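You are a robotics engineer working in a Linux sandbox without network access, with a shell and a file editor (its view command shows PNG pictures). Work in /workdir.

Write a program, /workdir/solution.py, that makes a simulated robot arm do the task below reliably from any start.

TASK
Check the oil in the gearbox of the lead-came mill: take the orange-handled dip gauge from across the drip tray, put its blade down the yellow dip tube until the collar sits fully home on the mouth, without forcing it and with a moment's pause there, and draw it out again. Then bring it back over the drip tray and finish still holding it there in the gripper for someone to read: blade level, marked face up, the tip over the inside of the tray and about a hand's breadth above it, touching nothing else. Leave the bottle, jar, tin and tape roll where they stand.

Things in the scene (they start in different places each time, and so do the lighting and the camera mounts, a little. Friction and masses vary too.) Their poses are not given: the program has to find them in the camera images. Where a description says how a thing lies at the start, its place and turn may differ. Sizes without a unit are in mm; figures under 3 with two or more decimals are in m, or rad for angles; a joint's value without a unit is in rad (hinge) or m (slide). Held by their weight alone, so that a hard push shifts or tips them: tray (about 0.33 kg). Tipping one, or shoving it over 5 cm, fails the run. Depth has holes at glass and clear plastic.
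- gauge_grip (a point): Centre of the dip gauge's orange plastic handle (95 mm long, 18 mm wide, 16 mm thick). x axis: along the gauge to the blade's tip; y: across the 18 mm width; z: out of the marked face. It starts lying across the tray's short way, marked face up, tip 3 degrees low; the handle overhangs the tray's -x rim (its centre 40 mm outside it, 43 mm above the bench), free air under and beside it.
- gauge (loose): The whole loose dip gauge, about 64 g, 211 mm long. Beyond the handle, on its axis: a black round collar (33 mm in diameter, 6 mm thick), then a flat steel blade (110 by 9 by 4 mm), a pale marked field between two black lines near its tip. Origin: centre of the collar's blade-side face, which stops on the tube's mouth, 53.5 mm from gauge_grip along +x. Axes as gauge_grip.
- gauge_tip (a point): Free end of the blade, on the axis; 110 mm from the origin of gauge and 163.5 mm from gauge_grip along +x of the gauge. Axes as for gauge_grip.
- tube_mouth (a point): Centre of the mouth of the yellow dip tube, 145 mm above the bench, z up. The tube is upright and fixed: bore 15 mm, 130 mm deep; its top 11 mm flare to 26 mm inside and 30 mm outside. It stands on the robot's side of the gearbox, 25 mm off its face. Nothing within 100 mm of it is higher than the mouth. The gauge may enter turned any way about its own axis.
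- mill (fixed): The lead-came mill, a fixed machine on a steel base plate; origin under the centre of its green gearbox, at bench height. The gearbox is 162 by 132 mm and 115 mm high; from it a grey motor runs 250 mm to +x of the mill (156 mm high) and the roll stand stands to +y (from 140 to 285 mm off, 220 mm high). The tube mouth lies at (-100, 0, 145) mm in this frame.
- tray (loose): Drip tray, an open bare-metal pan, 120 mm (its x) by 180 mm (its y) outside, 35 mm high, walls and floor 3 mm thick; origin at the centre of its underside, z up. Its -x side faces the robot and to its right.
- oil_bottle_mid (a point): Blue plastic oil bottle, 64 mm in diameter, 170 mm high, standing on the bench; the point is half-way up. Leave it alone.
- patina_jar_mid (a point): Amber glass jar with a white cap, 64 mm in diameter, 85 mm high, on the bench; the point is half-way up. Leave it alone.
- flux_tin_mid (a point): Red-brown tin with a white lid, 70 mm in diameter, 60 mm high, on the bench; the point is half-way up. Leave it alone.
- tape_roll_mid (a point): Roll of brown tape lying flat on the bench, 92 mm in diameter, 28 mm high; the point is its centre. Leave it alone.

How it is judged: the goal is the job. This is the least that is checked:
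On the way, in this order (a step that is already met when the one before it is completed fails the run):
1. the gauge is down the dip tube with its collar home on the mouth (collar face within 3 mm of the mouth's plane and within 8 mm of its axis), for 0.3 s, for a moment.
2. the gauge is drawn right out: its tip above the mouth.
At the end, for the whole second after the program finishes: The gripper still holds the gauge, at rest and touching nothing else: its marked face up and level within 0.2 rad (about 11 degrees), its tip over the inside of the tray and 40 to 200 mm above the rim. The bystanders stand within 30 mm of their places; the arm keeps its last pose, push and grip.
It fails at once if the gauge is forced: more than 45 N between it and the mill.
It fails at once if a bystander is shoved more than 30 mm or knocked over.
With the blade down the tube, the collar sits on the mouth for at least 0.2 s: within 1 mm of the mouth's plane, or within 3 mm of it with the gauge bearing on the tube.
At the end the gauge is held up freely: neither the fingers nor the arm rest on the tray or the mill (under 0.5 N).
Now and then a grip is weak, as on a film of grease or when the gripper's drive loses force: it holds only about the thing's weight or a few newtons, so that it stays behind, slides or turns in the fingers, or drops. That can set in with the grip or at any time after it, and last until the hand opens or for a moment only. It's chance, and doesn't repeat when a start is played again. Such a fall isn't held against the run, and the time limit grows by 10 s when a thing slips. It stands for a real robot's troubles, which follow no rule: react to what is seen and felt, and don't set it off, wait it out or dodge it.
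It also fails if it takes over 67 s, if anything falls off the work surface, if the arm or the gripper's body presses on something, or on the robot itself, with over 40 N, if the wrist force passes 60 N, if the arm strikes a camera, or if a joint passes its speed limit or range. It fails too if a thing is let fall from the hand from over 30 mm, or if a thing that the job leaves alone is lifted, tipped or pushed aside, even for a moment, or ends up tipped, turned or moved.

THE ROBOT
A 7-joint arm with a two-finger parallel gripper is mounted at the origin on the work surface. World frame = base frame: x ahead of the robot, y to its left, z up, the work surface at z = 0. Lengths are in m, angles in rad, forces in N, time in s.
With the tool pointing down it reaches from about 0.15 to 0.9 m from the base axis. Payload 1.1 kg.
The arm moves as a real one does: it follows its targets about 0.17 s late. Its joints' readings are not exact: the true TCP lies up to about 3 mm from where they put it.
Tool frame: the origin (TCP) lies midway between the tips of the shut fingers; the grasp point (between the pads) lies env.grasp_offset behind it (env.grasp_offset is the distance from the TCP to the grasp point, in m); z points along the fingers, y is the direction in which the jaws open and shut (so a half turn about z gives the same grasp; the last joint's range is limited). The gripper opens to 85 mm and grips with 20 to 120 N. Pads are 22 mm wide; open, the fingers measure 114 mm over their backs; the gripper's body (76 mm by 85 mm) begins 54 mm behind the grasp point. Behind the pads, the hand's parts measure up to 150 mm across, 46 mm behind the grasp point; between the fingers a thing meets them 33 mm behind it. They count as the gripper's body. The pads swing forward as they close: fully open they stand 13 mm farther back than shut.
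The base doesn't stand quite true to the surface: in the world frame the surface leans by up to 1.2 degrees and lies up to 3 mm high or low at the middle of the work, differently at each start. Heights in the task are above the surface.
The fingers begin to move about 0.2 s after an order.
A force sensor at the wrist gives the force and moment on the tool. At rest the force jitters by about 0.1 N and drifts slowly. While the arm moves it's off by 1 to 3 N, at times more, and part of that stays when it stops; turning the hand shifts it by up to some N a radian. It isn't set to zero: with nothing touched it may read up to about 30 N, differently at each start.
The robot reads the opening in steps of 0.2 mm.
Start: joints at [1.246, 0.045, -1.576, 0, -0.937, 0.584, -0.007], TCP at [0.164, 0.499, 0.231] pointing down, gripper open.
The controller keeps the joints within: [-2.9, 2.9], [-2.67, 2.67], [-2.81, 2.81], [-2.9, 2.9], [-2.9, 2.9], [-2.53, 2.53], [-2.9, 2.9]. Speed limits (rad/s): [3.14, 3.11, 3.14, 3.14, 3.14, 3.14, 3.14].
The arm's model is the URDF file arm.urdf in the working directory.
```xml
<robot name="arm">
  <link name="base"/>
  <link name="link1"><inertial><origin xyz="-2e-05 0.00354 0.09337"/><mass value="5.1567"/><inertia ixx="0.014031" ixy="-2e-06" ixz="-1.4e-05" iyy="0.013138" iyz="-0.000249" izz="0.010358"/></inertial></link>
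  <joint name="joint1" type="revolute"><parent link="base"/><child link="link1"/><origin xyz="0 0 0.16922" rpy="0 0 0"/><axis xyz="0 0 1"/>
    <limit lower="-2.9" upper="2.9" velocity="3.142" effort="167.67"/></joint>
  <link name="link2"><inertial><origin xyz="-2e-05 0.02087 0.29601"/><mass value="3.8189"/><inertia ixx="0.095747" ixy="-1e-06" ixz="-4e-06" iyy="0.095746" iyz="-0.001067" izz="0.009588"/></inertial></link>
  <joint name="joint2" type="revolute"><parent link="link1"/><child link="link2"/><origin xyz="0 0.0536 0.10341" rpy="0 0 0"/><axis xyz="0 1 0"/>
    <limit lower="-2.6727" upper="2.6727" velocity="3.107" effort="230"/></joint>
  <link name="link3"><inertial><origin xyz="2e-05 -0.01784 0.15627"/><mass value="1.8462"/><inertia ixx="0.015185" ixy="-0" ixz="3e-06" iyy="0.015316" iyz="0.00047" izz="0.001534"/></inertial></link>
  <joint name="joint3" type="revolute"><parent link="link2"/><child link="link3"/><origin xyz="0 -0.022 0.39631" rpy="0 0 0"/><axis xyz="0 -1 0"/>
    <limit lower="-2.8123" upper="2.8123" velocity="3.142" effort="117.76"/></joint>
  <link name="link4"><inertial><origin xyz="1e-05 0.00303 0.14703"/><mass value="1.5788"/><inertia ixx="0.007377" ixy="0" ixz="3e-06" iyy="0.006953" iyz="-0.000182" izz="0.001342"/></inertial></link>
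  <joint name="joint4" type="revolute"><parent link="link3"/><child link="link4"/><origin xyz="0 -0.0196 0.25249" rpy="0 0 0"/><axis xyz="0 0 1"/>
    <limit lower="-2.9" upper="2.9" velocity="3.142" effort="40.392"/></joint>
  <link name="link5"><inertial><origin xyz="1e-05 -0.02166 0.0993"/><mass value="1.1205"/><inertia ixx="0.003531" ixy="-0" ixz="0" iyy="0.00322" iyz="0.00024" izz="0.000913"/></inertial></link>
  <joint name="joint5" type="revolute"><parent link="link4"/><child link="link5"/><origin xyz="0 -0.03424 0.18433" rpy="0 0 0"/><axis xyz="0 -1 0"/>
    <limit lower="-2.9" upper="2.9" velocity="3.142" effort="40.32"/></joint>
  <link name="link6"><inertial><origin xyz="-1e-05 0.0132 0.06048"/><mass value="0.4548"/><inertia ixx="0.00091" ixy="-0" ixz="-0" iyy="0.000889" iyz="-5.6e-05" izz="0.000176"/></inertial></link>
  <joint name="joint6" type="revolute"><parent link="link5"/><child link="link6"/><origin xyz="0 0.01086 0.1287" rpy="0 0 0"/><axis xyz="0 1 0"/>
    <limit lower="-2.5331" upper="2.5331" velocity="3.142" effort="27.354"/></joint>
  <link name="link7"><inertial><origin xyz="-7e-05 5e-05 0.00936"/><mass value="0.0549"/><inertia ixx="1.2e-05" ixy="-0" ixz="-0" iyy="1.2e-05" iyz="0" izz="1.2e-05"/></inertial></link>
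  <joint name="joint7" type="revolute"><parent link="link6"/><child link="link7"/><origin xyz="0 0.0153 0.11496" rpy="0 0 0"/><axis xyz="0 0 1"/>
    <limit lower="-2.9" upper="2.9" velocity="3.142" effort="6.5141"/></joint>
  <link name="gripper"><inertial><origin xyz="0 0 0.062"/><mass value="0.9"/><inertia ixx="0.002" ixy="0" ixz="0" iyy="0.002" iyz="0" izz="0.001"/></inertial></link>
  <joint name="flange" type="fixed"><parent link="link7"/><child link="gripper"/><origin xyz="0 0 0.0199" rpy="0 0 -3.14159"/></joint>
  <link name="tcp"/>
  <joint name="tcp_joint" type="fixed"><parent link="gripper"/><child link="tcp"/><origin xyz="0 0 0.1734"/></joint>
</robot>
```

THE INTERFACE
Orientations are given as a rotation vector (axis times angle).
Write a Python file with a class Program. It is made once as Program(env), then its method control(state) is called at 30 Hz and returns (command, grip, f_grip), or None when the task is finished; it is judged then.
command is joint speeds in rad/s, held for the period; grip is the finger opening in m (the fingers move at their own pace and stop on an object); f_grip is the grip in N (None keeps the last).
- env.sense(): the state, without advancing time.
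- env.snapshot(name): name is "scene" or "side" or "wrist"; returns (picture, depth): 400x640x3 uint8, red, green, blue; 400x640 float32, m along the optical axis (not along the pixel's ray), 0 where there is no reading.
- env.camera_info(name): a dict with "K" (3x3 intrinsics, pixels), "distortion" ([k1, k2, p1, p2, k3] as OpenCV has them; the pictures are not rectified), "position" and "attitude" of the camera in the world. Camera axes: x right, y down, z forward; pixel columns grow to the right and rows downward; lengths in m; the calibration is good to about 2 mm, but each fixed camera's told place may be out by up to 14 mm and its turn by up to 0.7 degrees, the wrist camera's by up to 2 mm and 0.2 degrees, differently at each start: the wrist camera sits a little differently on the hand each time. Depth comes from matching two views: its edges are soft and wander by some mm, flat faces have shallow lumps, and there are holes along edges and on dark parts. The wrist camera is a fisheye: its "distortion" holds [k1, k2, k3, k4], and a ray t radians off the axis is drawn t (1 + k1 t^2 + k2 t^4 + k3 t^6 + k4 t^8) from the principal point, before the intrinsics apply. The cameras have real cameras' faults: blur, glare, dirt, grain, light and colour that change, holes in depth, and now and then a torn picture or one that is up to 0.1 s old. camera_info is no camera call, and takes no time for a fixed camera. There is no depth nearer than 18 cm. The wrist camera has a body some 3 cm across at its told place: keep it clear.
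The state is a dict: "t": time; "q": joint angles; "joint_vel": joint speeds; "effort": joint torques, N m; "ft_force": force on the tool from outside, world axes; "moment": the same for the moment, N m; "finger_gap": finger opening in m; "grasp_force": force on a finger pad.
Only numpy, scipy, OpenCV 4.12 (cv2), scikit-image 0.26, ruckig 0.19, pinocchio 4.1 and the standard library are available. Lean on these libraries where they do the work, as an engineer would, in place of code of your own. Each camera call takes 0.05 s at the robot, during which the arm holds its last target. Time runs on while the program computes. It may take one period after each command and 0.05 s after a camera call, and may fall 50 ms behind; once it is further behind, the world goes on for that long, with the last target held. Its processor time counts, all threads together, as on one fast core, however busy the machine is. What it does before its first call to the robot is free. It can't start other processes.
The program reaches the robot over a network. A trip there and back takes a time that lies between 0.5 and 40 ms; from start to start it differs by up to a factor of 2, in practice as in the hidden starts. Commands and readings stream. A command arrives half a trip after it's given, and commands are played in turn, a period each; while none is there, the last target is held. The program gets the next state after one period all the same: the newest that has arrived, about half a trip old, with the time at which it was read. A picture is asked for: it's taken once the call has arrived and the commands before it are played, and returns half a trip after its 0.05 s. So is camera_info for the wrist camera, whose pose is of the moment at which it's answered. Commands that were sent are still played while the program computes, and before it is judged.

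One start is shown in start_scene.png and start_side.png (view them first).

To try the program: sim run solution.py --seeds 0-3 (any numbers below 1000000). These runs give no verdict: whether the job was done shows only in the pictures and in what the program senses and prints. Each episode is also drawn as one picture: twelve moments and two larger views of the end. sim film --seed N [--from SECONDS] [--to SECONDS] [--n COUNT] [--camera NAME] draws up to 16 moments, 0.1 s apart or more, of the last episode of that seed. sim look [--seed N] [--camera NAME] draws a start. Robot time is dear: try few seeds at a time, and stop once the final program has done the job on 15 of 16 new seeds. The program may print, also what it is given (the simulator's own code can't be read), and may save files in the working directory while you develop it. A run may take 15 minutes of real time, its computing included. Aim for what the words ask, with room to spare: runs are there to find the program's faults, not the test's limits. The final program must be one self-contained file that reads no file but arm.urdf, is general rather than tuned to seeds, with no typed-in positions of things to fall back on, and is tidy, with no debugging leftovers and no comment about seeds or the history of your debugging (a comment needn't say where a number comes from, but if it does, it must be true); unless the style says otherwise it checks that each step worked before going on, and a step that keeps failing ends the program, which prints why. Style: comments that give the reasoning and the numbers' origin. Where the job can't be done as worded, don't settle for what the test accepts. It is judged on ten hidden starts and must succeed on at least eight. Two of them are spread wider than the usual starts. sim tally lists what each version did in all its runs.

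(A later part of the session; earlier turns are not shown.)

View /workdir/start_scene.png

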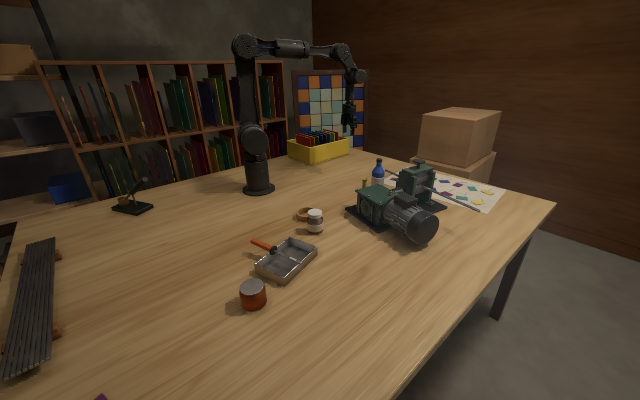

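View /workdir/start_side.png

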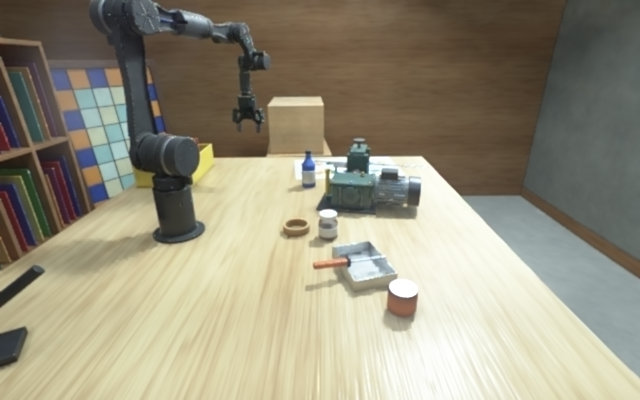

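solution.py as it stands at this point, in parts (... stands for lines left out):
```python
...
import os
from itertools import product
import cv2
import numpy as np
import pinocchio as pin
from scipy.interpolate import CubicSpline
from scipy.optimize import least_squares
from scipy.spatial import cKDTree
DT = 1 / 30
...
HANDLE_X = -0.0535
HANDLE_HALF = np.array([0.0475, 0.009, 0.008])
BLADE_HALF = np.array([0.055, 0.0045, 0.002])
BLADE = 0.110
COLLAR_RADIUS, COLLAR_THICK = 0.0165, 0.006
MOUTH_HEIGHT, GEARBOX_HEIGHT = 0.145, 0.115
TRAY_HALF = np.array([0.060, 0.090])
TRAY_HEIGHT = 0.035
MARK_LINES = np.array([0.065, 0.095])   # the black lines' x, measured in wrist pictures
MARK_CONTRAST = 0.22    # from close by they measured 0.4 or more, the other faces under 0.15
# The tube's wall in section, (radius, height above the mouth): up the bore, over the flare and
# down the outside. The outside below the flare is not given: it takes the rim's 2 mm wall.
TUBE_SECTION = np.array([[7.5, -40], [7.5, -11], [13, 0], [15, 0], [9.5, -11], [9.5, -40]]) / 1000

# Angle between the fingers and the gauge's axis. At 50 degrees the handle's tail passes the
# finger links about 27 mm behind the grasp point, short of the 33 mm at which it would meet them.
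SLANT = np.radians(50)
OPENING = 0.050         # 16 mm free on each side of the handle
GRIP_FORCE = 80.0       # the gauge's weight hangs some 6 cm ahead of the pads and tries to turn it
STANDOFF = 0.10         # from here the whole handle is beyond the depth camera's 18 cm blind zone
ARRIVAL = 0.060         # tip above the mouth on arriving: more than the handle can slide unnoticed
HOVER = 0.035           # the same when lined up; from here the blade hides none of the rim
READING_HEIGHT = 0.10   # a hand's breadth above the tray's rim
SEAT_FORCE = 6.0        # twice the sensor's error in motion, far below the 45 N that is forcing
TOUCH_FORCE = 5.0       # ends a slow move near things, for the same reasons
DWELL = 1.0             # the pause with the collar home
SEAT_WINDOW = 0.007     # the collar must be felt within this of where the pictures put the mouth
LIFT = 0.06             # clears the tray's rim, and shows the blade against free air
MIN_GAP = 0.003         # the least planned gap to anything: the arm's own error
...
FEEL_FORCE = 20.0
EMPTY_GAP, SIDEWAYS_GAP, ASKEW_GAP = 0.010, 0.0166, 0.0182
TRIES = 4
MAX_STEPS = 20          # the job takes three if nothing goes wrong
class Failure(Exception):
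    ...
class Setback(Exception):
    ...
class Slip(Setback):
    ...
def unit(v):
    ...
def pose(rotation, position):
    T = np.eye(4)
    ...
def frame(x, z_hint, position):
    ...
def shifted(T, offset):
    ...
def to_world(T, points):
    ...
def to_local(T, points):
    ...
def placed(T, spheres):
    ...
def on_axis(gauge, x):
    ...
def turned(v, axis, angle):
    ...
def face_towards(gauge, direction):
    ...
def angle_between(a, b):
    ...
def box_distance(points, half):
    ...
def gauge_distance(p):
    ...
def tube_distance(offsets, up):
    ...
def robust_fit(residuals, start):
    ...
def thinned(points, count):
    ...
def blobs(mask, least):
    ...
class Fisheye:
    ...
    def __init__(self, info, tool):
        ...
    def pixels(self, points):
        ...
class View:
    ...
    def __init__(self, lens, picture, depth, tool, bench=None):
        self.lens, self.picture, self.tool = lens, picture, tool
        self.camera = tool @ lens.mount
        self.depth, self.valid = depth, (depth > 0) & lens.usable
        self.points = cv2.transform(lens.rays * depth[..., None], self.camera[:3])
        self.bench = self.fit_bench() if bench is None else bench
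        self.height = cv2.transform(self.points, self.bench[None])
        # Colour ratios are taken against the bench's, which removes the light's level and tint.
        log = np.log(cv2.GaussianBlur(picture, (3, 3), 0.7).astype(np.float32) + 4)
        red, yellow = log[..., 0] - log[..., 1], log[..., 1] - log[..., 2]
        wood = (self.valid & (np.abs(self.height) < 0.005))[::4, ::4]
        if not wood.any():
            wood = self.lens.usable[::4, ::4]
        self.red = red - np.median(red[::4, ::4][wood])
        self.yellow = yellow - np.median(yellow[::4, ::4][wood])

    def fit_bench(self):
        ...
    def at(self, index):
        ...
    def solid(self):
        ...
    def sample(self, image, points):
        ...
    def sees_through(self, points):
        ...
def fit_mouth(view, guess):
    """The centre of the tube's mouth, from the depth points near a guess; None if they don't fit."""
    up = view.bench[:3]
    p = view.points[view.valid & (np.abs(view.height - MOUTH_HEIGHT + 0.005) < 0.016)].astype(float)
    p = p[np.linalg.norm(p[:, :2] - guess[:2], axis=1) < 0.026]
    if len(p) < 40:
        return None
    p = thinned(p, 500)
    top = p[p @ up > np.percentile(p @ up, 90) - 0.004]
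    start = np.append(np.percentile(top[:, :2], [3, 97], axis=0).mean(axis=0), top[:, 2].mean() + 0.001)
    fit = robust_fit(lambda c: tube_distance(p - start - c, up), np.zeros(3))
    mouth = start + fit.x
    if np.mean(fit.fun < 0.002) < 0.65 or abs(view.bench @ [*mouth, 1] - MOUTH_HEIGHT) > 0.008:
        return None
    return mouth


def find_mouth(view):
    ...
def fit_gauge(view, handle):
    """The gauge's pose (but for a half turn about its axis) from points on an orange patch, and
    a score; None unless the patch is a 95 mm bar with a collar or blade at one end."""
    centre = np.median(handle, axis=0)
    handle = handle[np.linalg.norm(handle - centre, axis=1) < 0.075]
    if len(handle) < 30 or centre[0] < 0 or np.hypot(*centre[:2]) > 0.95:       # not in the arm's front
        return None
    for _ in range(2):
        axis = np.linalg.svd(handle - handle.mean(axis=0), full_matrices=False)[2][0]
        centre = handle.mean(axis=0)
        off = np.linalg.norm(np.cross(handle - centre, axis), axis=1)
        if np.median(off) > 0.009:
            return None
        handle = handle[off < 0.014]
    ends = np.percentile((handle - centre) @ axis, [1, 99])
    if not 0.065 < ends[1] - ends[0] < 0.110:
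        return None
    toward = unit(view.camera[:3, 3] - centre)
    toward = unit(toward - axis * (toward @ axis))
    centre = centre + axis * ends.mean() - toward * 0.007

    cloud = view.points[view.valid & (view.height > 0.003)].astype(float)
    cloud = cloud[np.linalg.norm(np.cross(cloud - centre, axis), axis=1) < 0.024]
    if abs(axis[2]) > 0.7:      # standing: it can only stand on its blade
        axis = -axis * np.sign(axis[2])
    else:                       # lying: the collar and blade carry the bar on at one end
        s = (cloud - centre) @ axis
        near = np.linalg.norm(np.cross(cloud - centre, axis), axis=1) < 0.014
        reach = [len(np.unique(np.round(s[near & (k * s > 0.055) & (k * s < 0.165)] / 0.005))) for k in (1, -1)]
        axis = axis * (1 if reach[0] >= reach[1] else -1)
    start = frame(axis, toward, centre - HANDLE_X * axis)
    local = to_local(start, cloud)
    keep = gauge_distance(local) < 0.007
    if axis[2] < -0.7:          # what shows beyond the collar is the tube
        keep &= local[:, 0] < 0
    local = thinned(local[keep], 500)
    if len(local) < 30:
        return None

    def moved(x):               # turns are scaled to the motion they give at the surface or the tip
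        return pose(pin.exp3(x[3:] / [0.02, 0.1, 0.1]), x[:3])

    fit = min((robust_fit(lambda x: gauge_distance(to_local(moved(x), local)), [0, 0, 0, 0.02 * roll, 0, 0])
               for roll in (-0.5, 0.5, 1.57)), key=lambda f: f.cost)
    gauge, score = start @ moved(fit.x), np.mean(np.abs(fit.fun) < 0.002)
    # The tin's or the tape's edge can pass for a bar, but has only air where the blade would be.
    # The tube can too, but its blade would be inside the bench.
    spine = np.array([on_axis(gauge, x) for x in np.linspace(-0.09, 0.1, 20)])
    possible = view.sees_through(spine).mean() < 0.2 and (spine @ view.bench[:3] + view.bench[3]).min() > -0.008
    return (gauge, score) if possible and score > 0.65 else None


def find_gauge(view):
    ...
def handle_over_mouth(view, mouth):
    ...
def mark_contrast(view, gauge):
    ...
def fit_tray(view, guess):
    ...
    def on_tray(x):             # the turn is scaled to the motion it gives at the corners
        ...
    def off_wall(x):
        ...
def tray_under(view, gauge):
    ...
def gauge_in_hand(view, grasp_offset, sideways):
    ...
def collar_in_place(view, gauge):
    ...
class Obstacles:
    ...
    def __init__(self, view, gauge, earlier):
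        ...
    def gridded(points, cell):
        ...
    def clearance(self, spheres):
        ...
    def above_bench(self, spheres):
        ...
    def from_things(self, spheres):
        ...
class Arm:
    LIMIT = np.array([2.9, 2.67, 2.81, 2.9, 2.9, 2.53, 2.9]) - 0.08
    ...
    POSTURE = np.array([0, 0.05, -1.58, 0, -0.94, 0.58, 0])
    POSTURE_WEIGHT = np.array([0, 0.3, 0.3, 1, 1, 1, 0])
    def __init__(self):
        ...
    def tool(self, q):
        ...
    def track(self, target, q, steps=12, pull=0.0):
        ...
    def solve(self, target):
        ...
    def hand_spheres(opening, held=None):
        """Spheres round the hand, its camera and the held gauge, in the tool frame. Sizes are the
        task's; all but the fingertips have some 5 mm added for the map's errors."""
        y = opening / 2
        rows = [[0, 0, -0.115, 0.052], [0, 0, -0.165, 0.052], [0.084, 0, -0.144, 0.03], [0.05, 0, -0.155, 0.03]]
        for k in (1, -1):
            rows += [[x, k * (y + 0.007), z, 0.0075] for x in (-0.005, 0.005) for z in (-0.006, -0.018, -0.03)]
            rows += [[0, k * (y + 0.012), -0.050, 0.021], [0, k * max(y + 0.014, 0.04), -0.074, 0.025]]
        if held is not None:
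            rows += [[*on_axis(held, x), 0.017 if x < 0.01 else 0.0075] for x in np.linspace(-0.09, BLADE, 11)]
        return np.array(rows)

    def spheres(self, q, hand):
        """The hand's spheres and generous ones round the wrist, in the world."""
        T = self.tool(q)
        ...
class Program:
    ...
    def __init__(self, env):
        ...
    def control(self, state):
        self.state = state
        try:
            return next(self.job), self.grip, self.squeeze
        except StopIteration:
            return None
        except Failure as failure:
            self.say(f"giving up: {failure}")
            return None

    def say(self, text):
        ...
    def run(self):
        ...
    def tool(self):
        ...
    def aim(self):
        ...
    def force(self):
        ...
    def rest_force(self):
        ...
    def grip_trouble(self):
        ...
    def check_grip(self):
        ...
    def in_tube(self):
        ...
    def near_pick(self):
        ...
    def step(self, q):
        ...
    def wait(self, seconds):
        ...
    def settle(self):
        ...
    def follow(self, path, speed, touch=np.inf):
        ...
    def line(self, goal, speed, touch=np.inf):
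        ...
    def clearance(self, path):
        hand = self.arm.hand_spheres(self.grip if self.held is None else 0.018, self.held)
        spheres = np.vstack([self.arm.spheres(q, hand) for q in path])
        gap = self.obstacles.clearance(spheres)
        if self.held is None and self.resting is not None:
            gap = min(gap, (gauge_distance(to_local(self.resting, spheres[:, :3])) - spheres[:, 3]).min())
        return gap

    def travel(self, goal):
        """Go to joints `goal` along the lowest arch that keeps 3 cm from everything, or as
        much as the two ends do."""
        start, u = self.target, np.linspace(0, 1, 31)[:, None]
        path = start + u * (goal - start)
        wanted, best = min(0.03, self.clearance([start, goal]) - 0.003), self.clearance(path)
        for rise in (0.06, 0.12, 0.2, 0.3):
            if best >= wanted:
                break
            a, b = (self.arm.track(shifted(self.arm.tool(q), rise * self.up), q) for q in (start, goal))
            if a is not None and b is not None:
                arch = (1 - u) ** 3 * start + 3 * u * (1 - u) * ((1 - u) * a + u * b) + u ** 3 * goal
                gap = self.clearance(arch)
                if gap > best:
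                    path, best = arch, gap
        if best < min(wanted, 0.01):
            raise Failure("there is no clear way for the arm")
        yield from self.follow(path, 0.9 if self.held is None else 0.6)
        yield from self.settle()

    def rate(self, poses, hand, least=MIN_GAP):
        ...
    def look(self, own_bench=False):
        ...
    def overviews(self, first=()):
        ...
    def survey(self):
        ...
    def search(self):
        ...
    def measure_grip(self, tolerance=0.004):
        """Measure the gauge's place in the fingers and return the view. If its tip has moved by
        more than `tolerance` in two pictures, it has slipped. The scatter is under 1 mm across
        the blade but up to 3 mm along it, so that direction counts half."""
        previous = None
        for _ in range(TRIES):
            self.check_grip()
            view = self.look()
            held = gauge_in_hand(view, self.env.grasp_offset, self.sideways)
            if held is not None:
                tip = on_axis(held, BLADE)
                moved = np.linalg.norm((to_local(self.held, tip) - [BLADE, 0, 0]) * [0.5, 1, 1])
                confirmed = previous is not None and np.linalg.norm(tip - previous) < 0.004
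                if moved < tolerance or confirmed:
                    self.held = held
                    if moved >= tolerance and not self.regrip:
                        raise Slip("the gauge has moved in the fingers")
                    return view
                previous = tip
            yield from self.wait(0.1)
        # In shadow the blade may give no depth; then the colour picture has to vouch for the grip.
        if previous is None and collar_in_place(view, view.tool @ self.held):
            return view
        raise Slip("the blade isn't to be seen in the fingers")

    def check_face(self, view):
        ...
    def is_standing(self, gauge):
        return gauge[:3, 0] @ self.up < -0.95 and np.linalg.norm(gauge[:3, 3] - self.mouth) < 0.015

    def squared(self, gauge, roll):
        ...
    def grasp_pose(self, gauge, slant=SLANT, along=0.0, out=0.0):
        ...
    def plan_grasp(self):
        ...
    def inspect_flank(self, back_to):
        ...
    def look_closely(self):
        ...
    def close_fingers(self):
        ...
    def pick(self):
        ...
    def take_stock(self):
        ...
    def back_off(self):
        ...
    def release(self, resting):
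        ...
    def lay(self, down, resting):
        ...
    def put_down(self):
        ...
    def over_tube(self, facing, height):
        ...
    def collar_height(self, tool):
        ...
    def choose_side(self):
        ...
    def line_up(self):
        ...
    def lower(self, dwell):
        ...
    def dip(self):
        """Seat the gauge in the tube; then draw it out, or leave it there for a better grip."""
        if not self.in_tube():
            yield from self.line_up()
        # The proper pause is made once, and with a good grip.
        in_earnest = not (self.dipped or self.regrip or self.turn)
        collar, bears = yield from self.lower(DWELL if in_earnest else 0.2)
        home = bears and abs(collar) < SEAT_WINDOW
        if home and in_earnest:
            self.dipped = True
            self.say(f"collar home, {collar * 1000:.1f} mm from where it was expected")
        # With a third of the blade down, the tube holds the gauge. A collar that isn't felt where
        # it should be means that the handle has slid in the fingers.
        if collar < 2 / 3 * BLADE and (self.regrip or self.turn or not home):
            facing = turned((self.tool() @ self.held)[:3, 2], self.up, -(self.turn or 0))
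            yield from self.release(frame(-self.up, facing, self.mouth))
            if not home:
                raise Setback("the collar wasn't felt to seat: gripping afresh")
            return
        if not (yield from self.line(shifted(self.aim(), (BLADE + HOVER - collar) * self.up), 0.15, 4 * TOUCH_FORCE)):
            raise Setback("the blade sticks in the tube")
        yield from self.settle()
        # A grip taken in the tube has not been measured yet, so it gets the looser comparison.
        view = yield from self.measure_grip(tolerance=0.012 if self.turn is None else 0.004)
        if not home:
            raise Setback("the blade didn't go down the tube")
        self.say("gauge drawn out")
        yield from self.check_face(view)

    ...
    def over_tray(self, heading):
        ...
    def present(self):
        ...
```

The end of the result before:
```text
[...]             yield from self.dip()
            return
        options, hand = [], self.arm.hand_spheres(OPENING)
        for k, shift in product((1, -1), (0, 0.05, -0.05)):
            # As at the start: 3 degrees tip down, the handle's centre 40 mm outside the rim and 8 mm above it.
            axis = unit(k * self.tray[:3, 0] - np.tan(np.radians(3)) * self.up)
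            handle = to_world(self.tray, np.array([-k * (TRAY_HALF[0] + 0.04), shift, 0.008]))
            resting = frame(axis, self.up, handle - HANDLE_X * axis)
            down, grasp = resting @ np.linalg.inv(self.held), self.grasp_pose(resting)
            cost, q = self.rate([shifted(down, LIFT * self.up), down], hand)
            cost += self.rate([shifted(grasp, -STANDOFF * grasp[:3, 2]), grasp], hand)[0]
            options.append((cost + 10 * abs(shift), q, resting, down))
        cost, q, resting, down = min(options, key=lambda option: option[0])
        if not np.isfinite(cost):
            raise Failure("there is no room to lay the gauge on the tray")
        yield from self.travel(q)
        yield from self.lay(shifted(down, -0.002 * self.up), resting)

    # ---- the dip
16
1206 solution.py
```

```bash
cd /workdir; cat > dev/e8.py <<'EOF'
exec(open('dev/ed.py').read())
rep('''    # The tube can too, but its blade would be inside the bench.
    spine = np.array([on_axis(gauge, x) for x in np.linspace(-0.09, 0.1, 20)])
    possible = view.sees_through(spine).mean() < 0.2 and (spine @ view.bench[:3] + view.bench[3]).min() > -0.008
''','''    # The tube and flat red things can too, but would put the blade or the collar inside the bench.
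    spine = np.array([on_axis(gauge, x) for x in np.linspace(-0.09, 0.1, 20)])
    tip, collar = (view.bench @ [*on_axis(gauge, x), 1] for x in (BLADE, 0))
    possible = view.sees_through(spine).mean() < 0.2 and tip > -0.008 and collar > COLLAR_RADIUS - 0.005
''')
rep('np.abs(view.height - MOUTH_HEIGHT + 0.005) < 0.016','np.abs(view.height - MOUTH_HEIGHT + 0.004) < 0.018')
rep('''    if np.mean(fit.fun < 0.002) < 0.65 or abs(view.bench @ [*mouth, 1] - MOUTH_HEIGHT) > 0.008:
''','''    # Heights taken in different postures of the arm were seen to differ by up to 7 mm.
    if np.mean(fit.fun < 0.002) < 0.65 or abs(view.bench @ [*mouth, 1] - MOUTH_HEIGHT) > 0.014:
''')
rep('np.abs(self.height) < 0.005','np.abs(self.height) < 0.01')
rep('self.mouth) < 0.015','self.mouth) < 0.022')
rep('they measured 0.4 or more','they measured 0.3 or more')
rep('more than the handle can slide unnoticed','room for the handle to have slid on the way')
rep('except Failure as failure:','except (Failure, Setback) as failure:')
rep('''    def travel(self, goal):''','''    def travel(self, goal, may_climb=True):''')
rep('''        much as the two ends do."""''','''        much as the two ends do. If hemmed in, first climb straight up."""''')
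rep('''            raise Failure("there is no clear way for the arm")
''','''            if not may_climb:
                raise Failure("there is no clear way for the arm")
            yield from self.line(shifted(self.aim(), 0.15 * self.up), 0.3)
            yield from self.travel(goal, may_climb=False)
            return
''')
rep('''            if held is not None:
                tip = on_axis(held, BLADE)
''','''            if held is not None:
                # In shadow the depth loses the blade's last few mm; the collar shows if that is all.
                short = BLADE - to_local(self.held, on_axis(held, BLADE))[0]
                if short > 0.002 and collar_in_place(view, view.tool @ self.held):
                    held = shifted(held, short * held[:3, 0])
                tip = on_axis(held, BLADE)
''')
rep('''            self.say(f"collar home, {collar * 1000:.1f} mm from where it was expected")''','''            self.say(f"collar home, {abs(collar) * 1000:.1f} mm from where it was expected")''')
save()
EOF
python dev/e8.py; python dev/t10.py; grep -E '^\s*(def|class) ' solution.py | awk '{print $2}' | cut -d'(' -f1 | sort | uniq -d; awk 'length>120{print FILENAME":"FNR}' solution.py; sed -n '/# ---- the dip/,$p' solution.py; sim run solution.py --seeds 100-103
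```

```text
0 {(0, 50, 0, 0): 138, (0, 70, 0, 0): 5, (0, 50, 0, 0.011): 1, (0, 50, 0.01, 0.014): 2, (0, 50, 0.01, 0.011): 1} [[ 6.2667  0.0263]
 [ 7.3333  0.0361]
 [ 8.2333  0.0367]
 [11.3     0.0374]]
__init__
clearance
tool
solution.py:1090
    # ---- the dip

    def over_tube(self, facing, height):
        """The tool pose that hangs the gauge upright with its collar `height` above the mouth."""
        return frame(-self.up, facing, self.mouth + height * self.up) @ np.linalg.inv(self.held)

    def collar_height(self, tool):
        return ((tool @ self.held)[:3, 3] - self.mouth) @ self.up

    def choose_side(self):
        """Joints for arriving over the tube from the best of 24 sides."""
        facings = [turned(np.array([1.0, 0, 0]), self.up, angle) for angle in np.arange(24) * np.pi / 12]
        hand = self.arm.hand_spheres(OPENING)
        rated = [self.rate([self.over_tube(f, height) for height in (BLADE + ARRIVAL, BLADE / 2, 0)], hand) for f in facings]
        costs = np.array([cost for cost, _ in rated])
        if self.turn:           # the side from which it will be gripped afresh must do as well
            costs = costs + np.roll(costs, round(self.turn / (np.pi / 12)))
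        if not np.isfinite(costs.min()):
            raise Failure("there is no room for the hand at the tube")
        return rated[np.argmin(costs)][1]

    def line_up(self):
        """Hang the gauge over the tube, correcting until a picture shows it upright and centred."""
        tip = on_axis(self.aim() @ self.held, BLADE) - self.mouth
        if np.linalg.norm(tip - HOVER * self.up) > 0.03 or self.turn:
            yield from self.travel(self.choose_side())
        for _ in range(TRIES + 1):
            view = yield from self.measure_grip()
            mouth = fit_mouth(view, self.mouth)
            if mouth is None:
                yield from self.wait(0.1)
                continue
            self.mouth = mouth
            gauge = view.tool @ self.held
            tip = on_axis(gauge, BLADE) - mouth
            # The bore leaves the blade 2.7 mm on either side, and the flare catches it within 8 mm.
            good = np.linalg.norm(tip - HOVER * self.up) < 0.003 and angle_between(gauge[:3, 0], -self.up) < 0.02
            # Shift the command by the error seen, so that the arm's own lag drops out.
            goal = self.over_tube(gauge[:3, 2], BLADE + HOVER) @ np.linalg.inv(view.tool) @ self.aim()
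            yield from self.line(goal, 0.1, 2 * TOUCH_FORCE)
            if good:
                yield from self.wait(0.2)
                return
            yield from self.settle()
        raise Setback("can't line the blade up with the tube")

    def lower(self, dwell):
        """Lower the gauge down the tube and press it home for `dwell`, giving way sideways. Returns
        the collar's height above the mouth at the end, and whether it was felt to bear there."""
        zero = yield from self.rest_force()
        goal, speed, borne = self.aim(), 0.0, 0.0
        for _ in range(round(12 / DT)):
            self.check_grip()
            force = self.force() - zero
            push = force @ self.up
            side = force - push * self.up
            collar = self.collar_height(goal)
            if push > SEAT_FORCE / 2:
                borne += DT
                if borne > dwell:
                    break
            else:
                borne = 0.0
                if self.collar_height(self.tool()) < -SEAT_WINDOW:
                    break
            # Arm and grip give about 4.5 N/mm (measured) and the arm runs 0.2 s late, so a stop
            # met at 30 mm/s costs about 30 N, and the collar's landing at 6 mm/s about 6 N.
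            limit = np.interp(collar, [0.004, 0.010], [0.006, 0.030])
            speed = min(limit, speed + 0.15 * DT)
            if push > SEAT_FORCE / 2:
                # 0.7 mm/s per N is a loop gain of 3 /s at that stiffness: stable with the delay.
                speed = min(speed, 0.0007 * (SEAT_FORCE - push))
            # Side forces count beyond 2.5 N, about the sensor's error in motion.
            give = 0.001 * side * max(0, 1 - 2.5 / (np.linalg.norm(side) + 1e-9))
            goal = shifted(goal, DT * (give - speed * self.up))
            q = self.arm.track(goal, self.target)
            if q is None:
                break
            yield from self.step(q)
        return self.collar_height(self.tool()), borne > dwell

    def dip(self):
        """Seat the gauge in the tube; then draw it out, or leave it there for a better grip."""
        if not self.in_tube():
            yield from self.line_up()
        # The proper pause is made once, and with a good grip.
        in_earnest = not (self.dipped or self.regrip or self.turn)
        collar, bears = yield from self.lower(DWELL if in_earnest else 0.2)
        home = bears and abs(collar) < SEAT_WINDOW
        if home and in_earnest:
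            self.dipped = True
            self.say(f"collar home, {abs(collar) * 1000:.1f} mm from where it was expected")
        # With a third of the blade down, the tube holds the gauge. A collar that isn't felt where
        # it should be means that the handle has slid in the fingers.
        if collar < 2 / 3 * BLADE and (self.regrip or self.turn or not home):
            facing = turned((self.tool() @ self.held)[:3, 2], self.up, -(self.turn or 0))
            yield from self.release(frame(-self.up, facing, self.mouth))
            if not home:
                raise Setback("the collar wasn't felt to seat: gripping afresh")
            return
        if not (yield from self.line(shifted(self.aim(), (BLADE + HOVER - collar) * self.up), 0.15, 4 * TOUCH_FORCE)):
            raise Setback("the blade sticks in the tube")
        yield from self.settle()
        # A grip taken in the tube has not been measured yet, so it gets the looser comparison.
        view = yield from self.measure_grip(tolerance=0.012 if self.turn is None else 0.004)
        if not home:
            raise Setback("the blade didn't go down the tube")
        self.say("gauge drawn out")
        yield from self.check_face(view)

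    # ---- the reading

    def over_tray(self, heading):
        tip = self.tray[:3, 3] + READING_HEIGHT * self.up
        return frame(heading, self.up, tip - BLADE * heading) @ np.linalg.inv(self.held)

    def present(self):
        """Hold the gauge level with its tip over the middle of the tray, and see that it stays so."""
        hand = self.arm.hand_spheres(0.018, self.held)
        options = []
        for angle in (0, 0.4, -0.4, 0.8, -0.8, 1.3, -1.3, 2, -2):
            cost, q = self.rate([self.over_tray(turned(self.tray[:3, 0], self.up, angle))], hand)
            options.append((cost + abs(angle), q))
        q = min(options, key=lambda option: option[0])[1]
        if q is None:
            raise Failure("there is no room for the hand over the tray")
        yield from self.travel(q)
        view = yield from self.measure_grip()
        tray = fit_tray(view, self.tray)
        if tray is not None:            # a falling gauge may have nudged it
            self.tray = tray
        yield from self.wait(0.5)
        view = yield from self.measure_grip(tolerance=0.003)
        self.check_grip()
        gauge = view.tool @ self.held
        tip, tilt = to_local(self.tray, on_axis(gauge, BLADE)), angle_between(gauge[:3, 2], self.up)
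        if tilt > 0.06 or np.linalg.norm(tip - [0, 0, READING_HEIGHT]) > 0.025:
            raise Setback("the gauge isn't level over the middle of the tray")
        self.say(f"held to be read: {np.degrees(tilt):.1f} degrees off level, tip {tip[2] * 1000:.0f} mm "
                 f"above the rim and {np.hypot(*tip[:2]) * 1000:.0f} mm from the tray's middle")
seed 100: ran (28.46 s, 1.13 s of it while the program computed)
  peaks (forces smoothed over 0.04 s; joint_speed as a share of its limit): {'wrist_N': 7.89, 'joint_speed': 0.65}
  printed:
      9.9 s  gauge gripped
     21.9 s  collar home, 1.4 mm from where it was expected
     24.2 s  gauge drawn out
     27.2 s  held to be read: 0.5 degrees off level, tip 100 mm above the rim and 2 mm from the tray's middle
seed 101: ran (28.59 s, 1.01 s of it while the program computed)
  peaks (forces smoothed over 0.04 s; joint_speed as a share of its limit): {'wrist_N': 8.71, 'joint_speed': 0.65}
  printed:
      9.6 s  gauge gripped
     22.0 s  collar home, 1.4 mm from where it was expected
     24.3 s  gauge drawn out
     27.3 s  held to be read: 0.4 degrees off level, tip 100 mm above the rim and 0 mm from the tray's middle
seed 102: ran (29.08 s, 0.68 s of it while the program computed)
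  peaks (forces smoothed over 0.04 s; joint_speed as a share of its limit): {'wrist_N': 8.29, 'joint_speed': 0.64}
  printed:
      9.3 s  gauge gripped
     21.9 s  collar home, 2.1 mm from where it was expected
     24.1 s  gauge drawn out
     27.8 s  held to be read: 0.2 degrees off level, tip 100 mm above the rim and 3 mm from the tray's middle
seed 103: ran (28.3 s, 0.51 s of it while the program computed)
  peaks (forces smoothed over 0.04 s; joint_speed as a share of its limit): {'wrist_N': 7.01, 'joint_speed': 0.66}
  printed:
      9.2 s  gauge gripped
     21.5 s  collar home, 0.1 mm from where it was expected
     23.8 s  gauge drawn out
     27.0 s  held to be read: 0.1 degrees off level, tip 100 mm above the rim and 2 mm from the tray's middle
seed 100 drawn, picture: /workdir/pics/film_32_100.png
seed 101 drawn, picture: /workdir/pics/film_32_101.png
seed 102 drawn, picture: /workdir/pics/film_32_102.png
seed 103 drawn, picture: /workdir/pics/film_32_103.png
4 run
```

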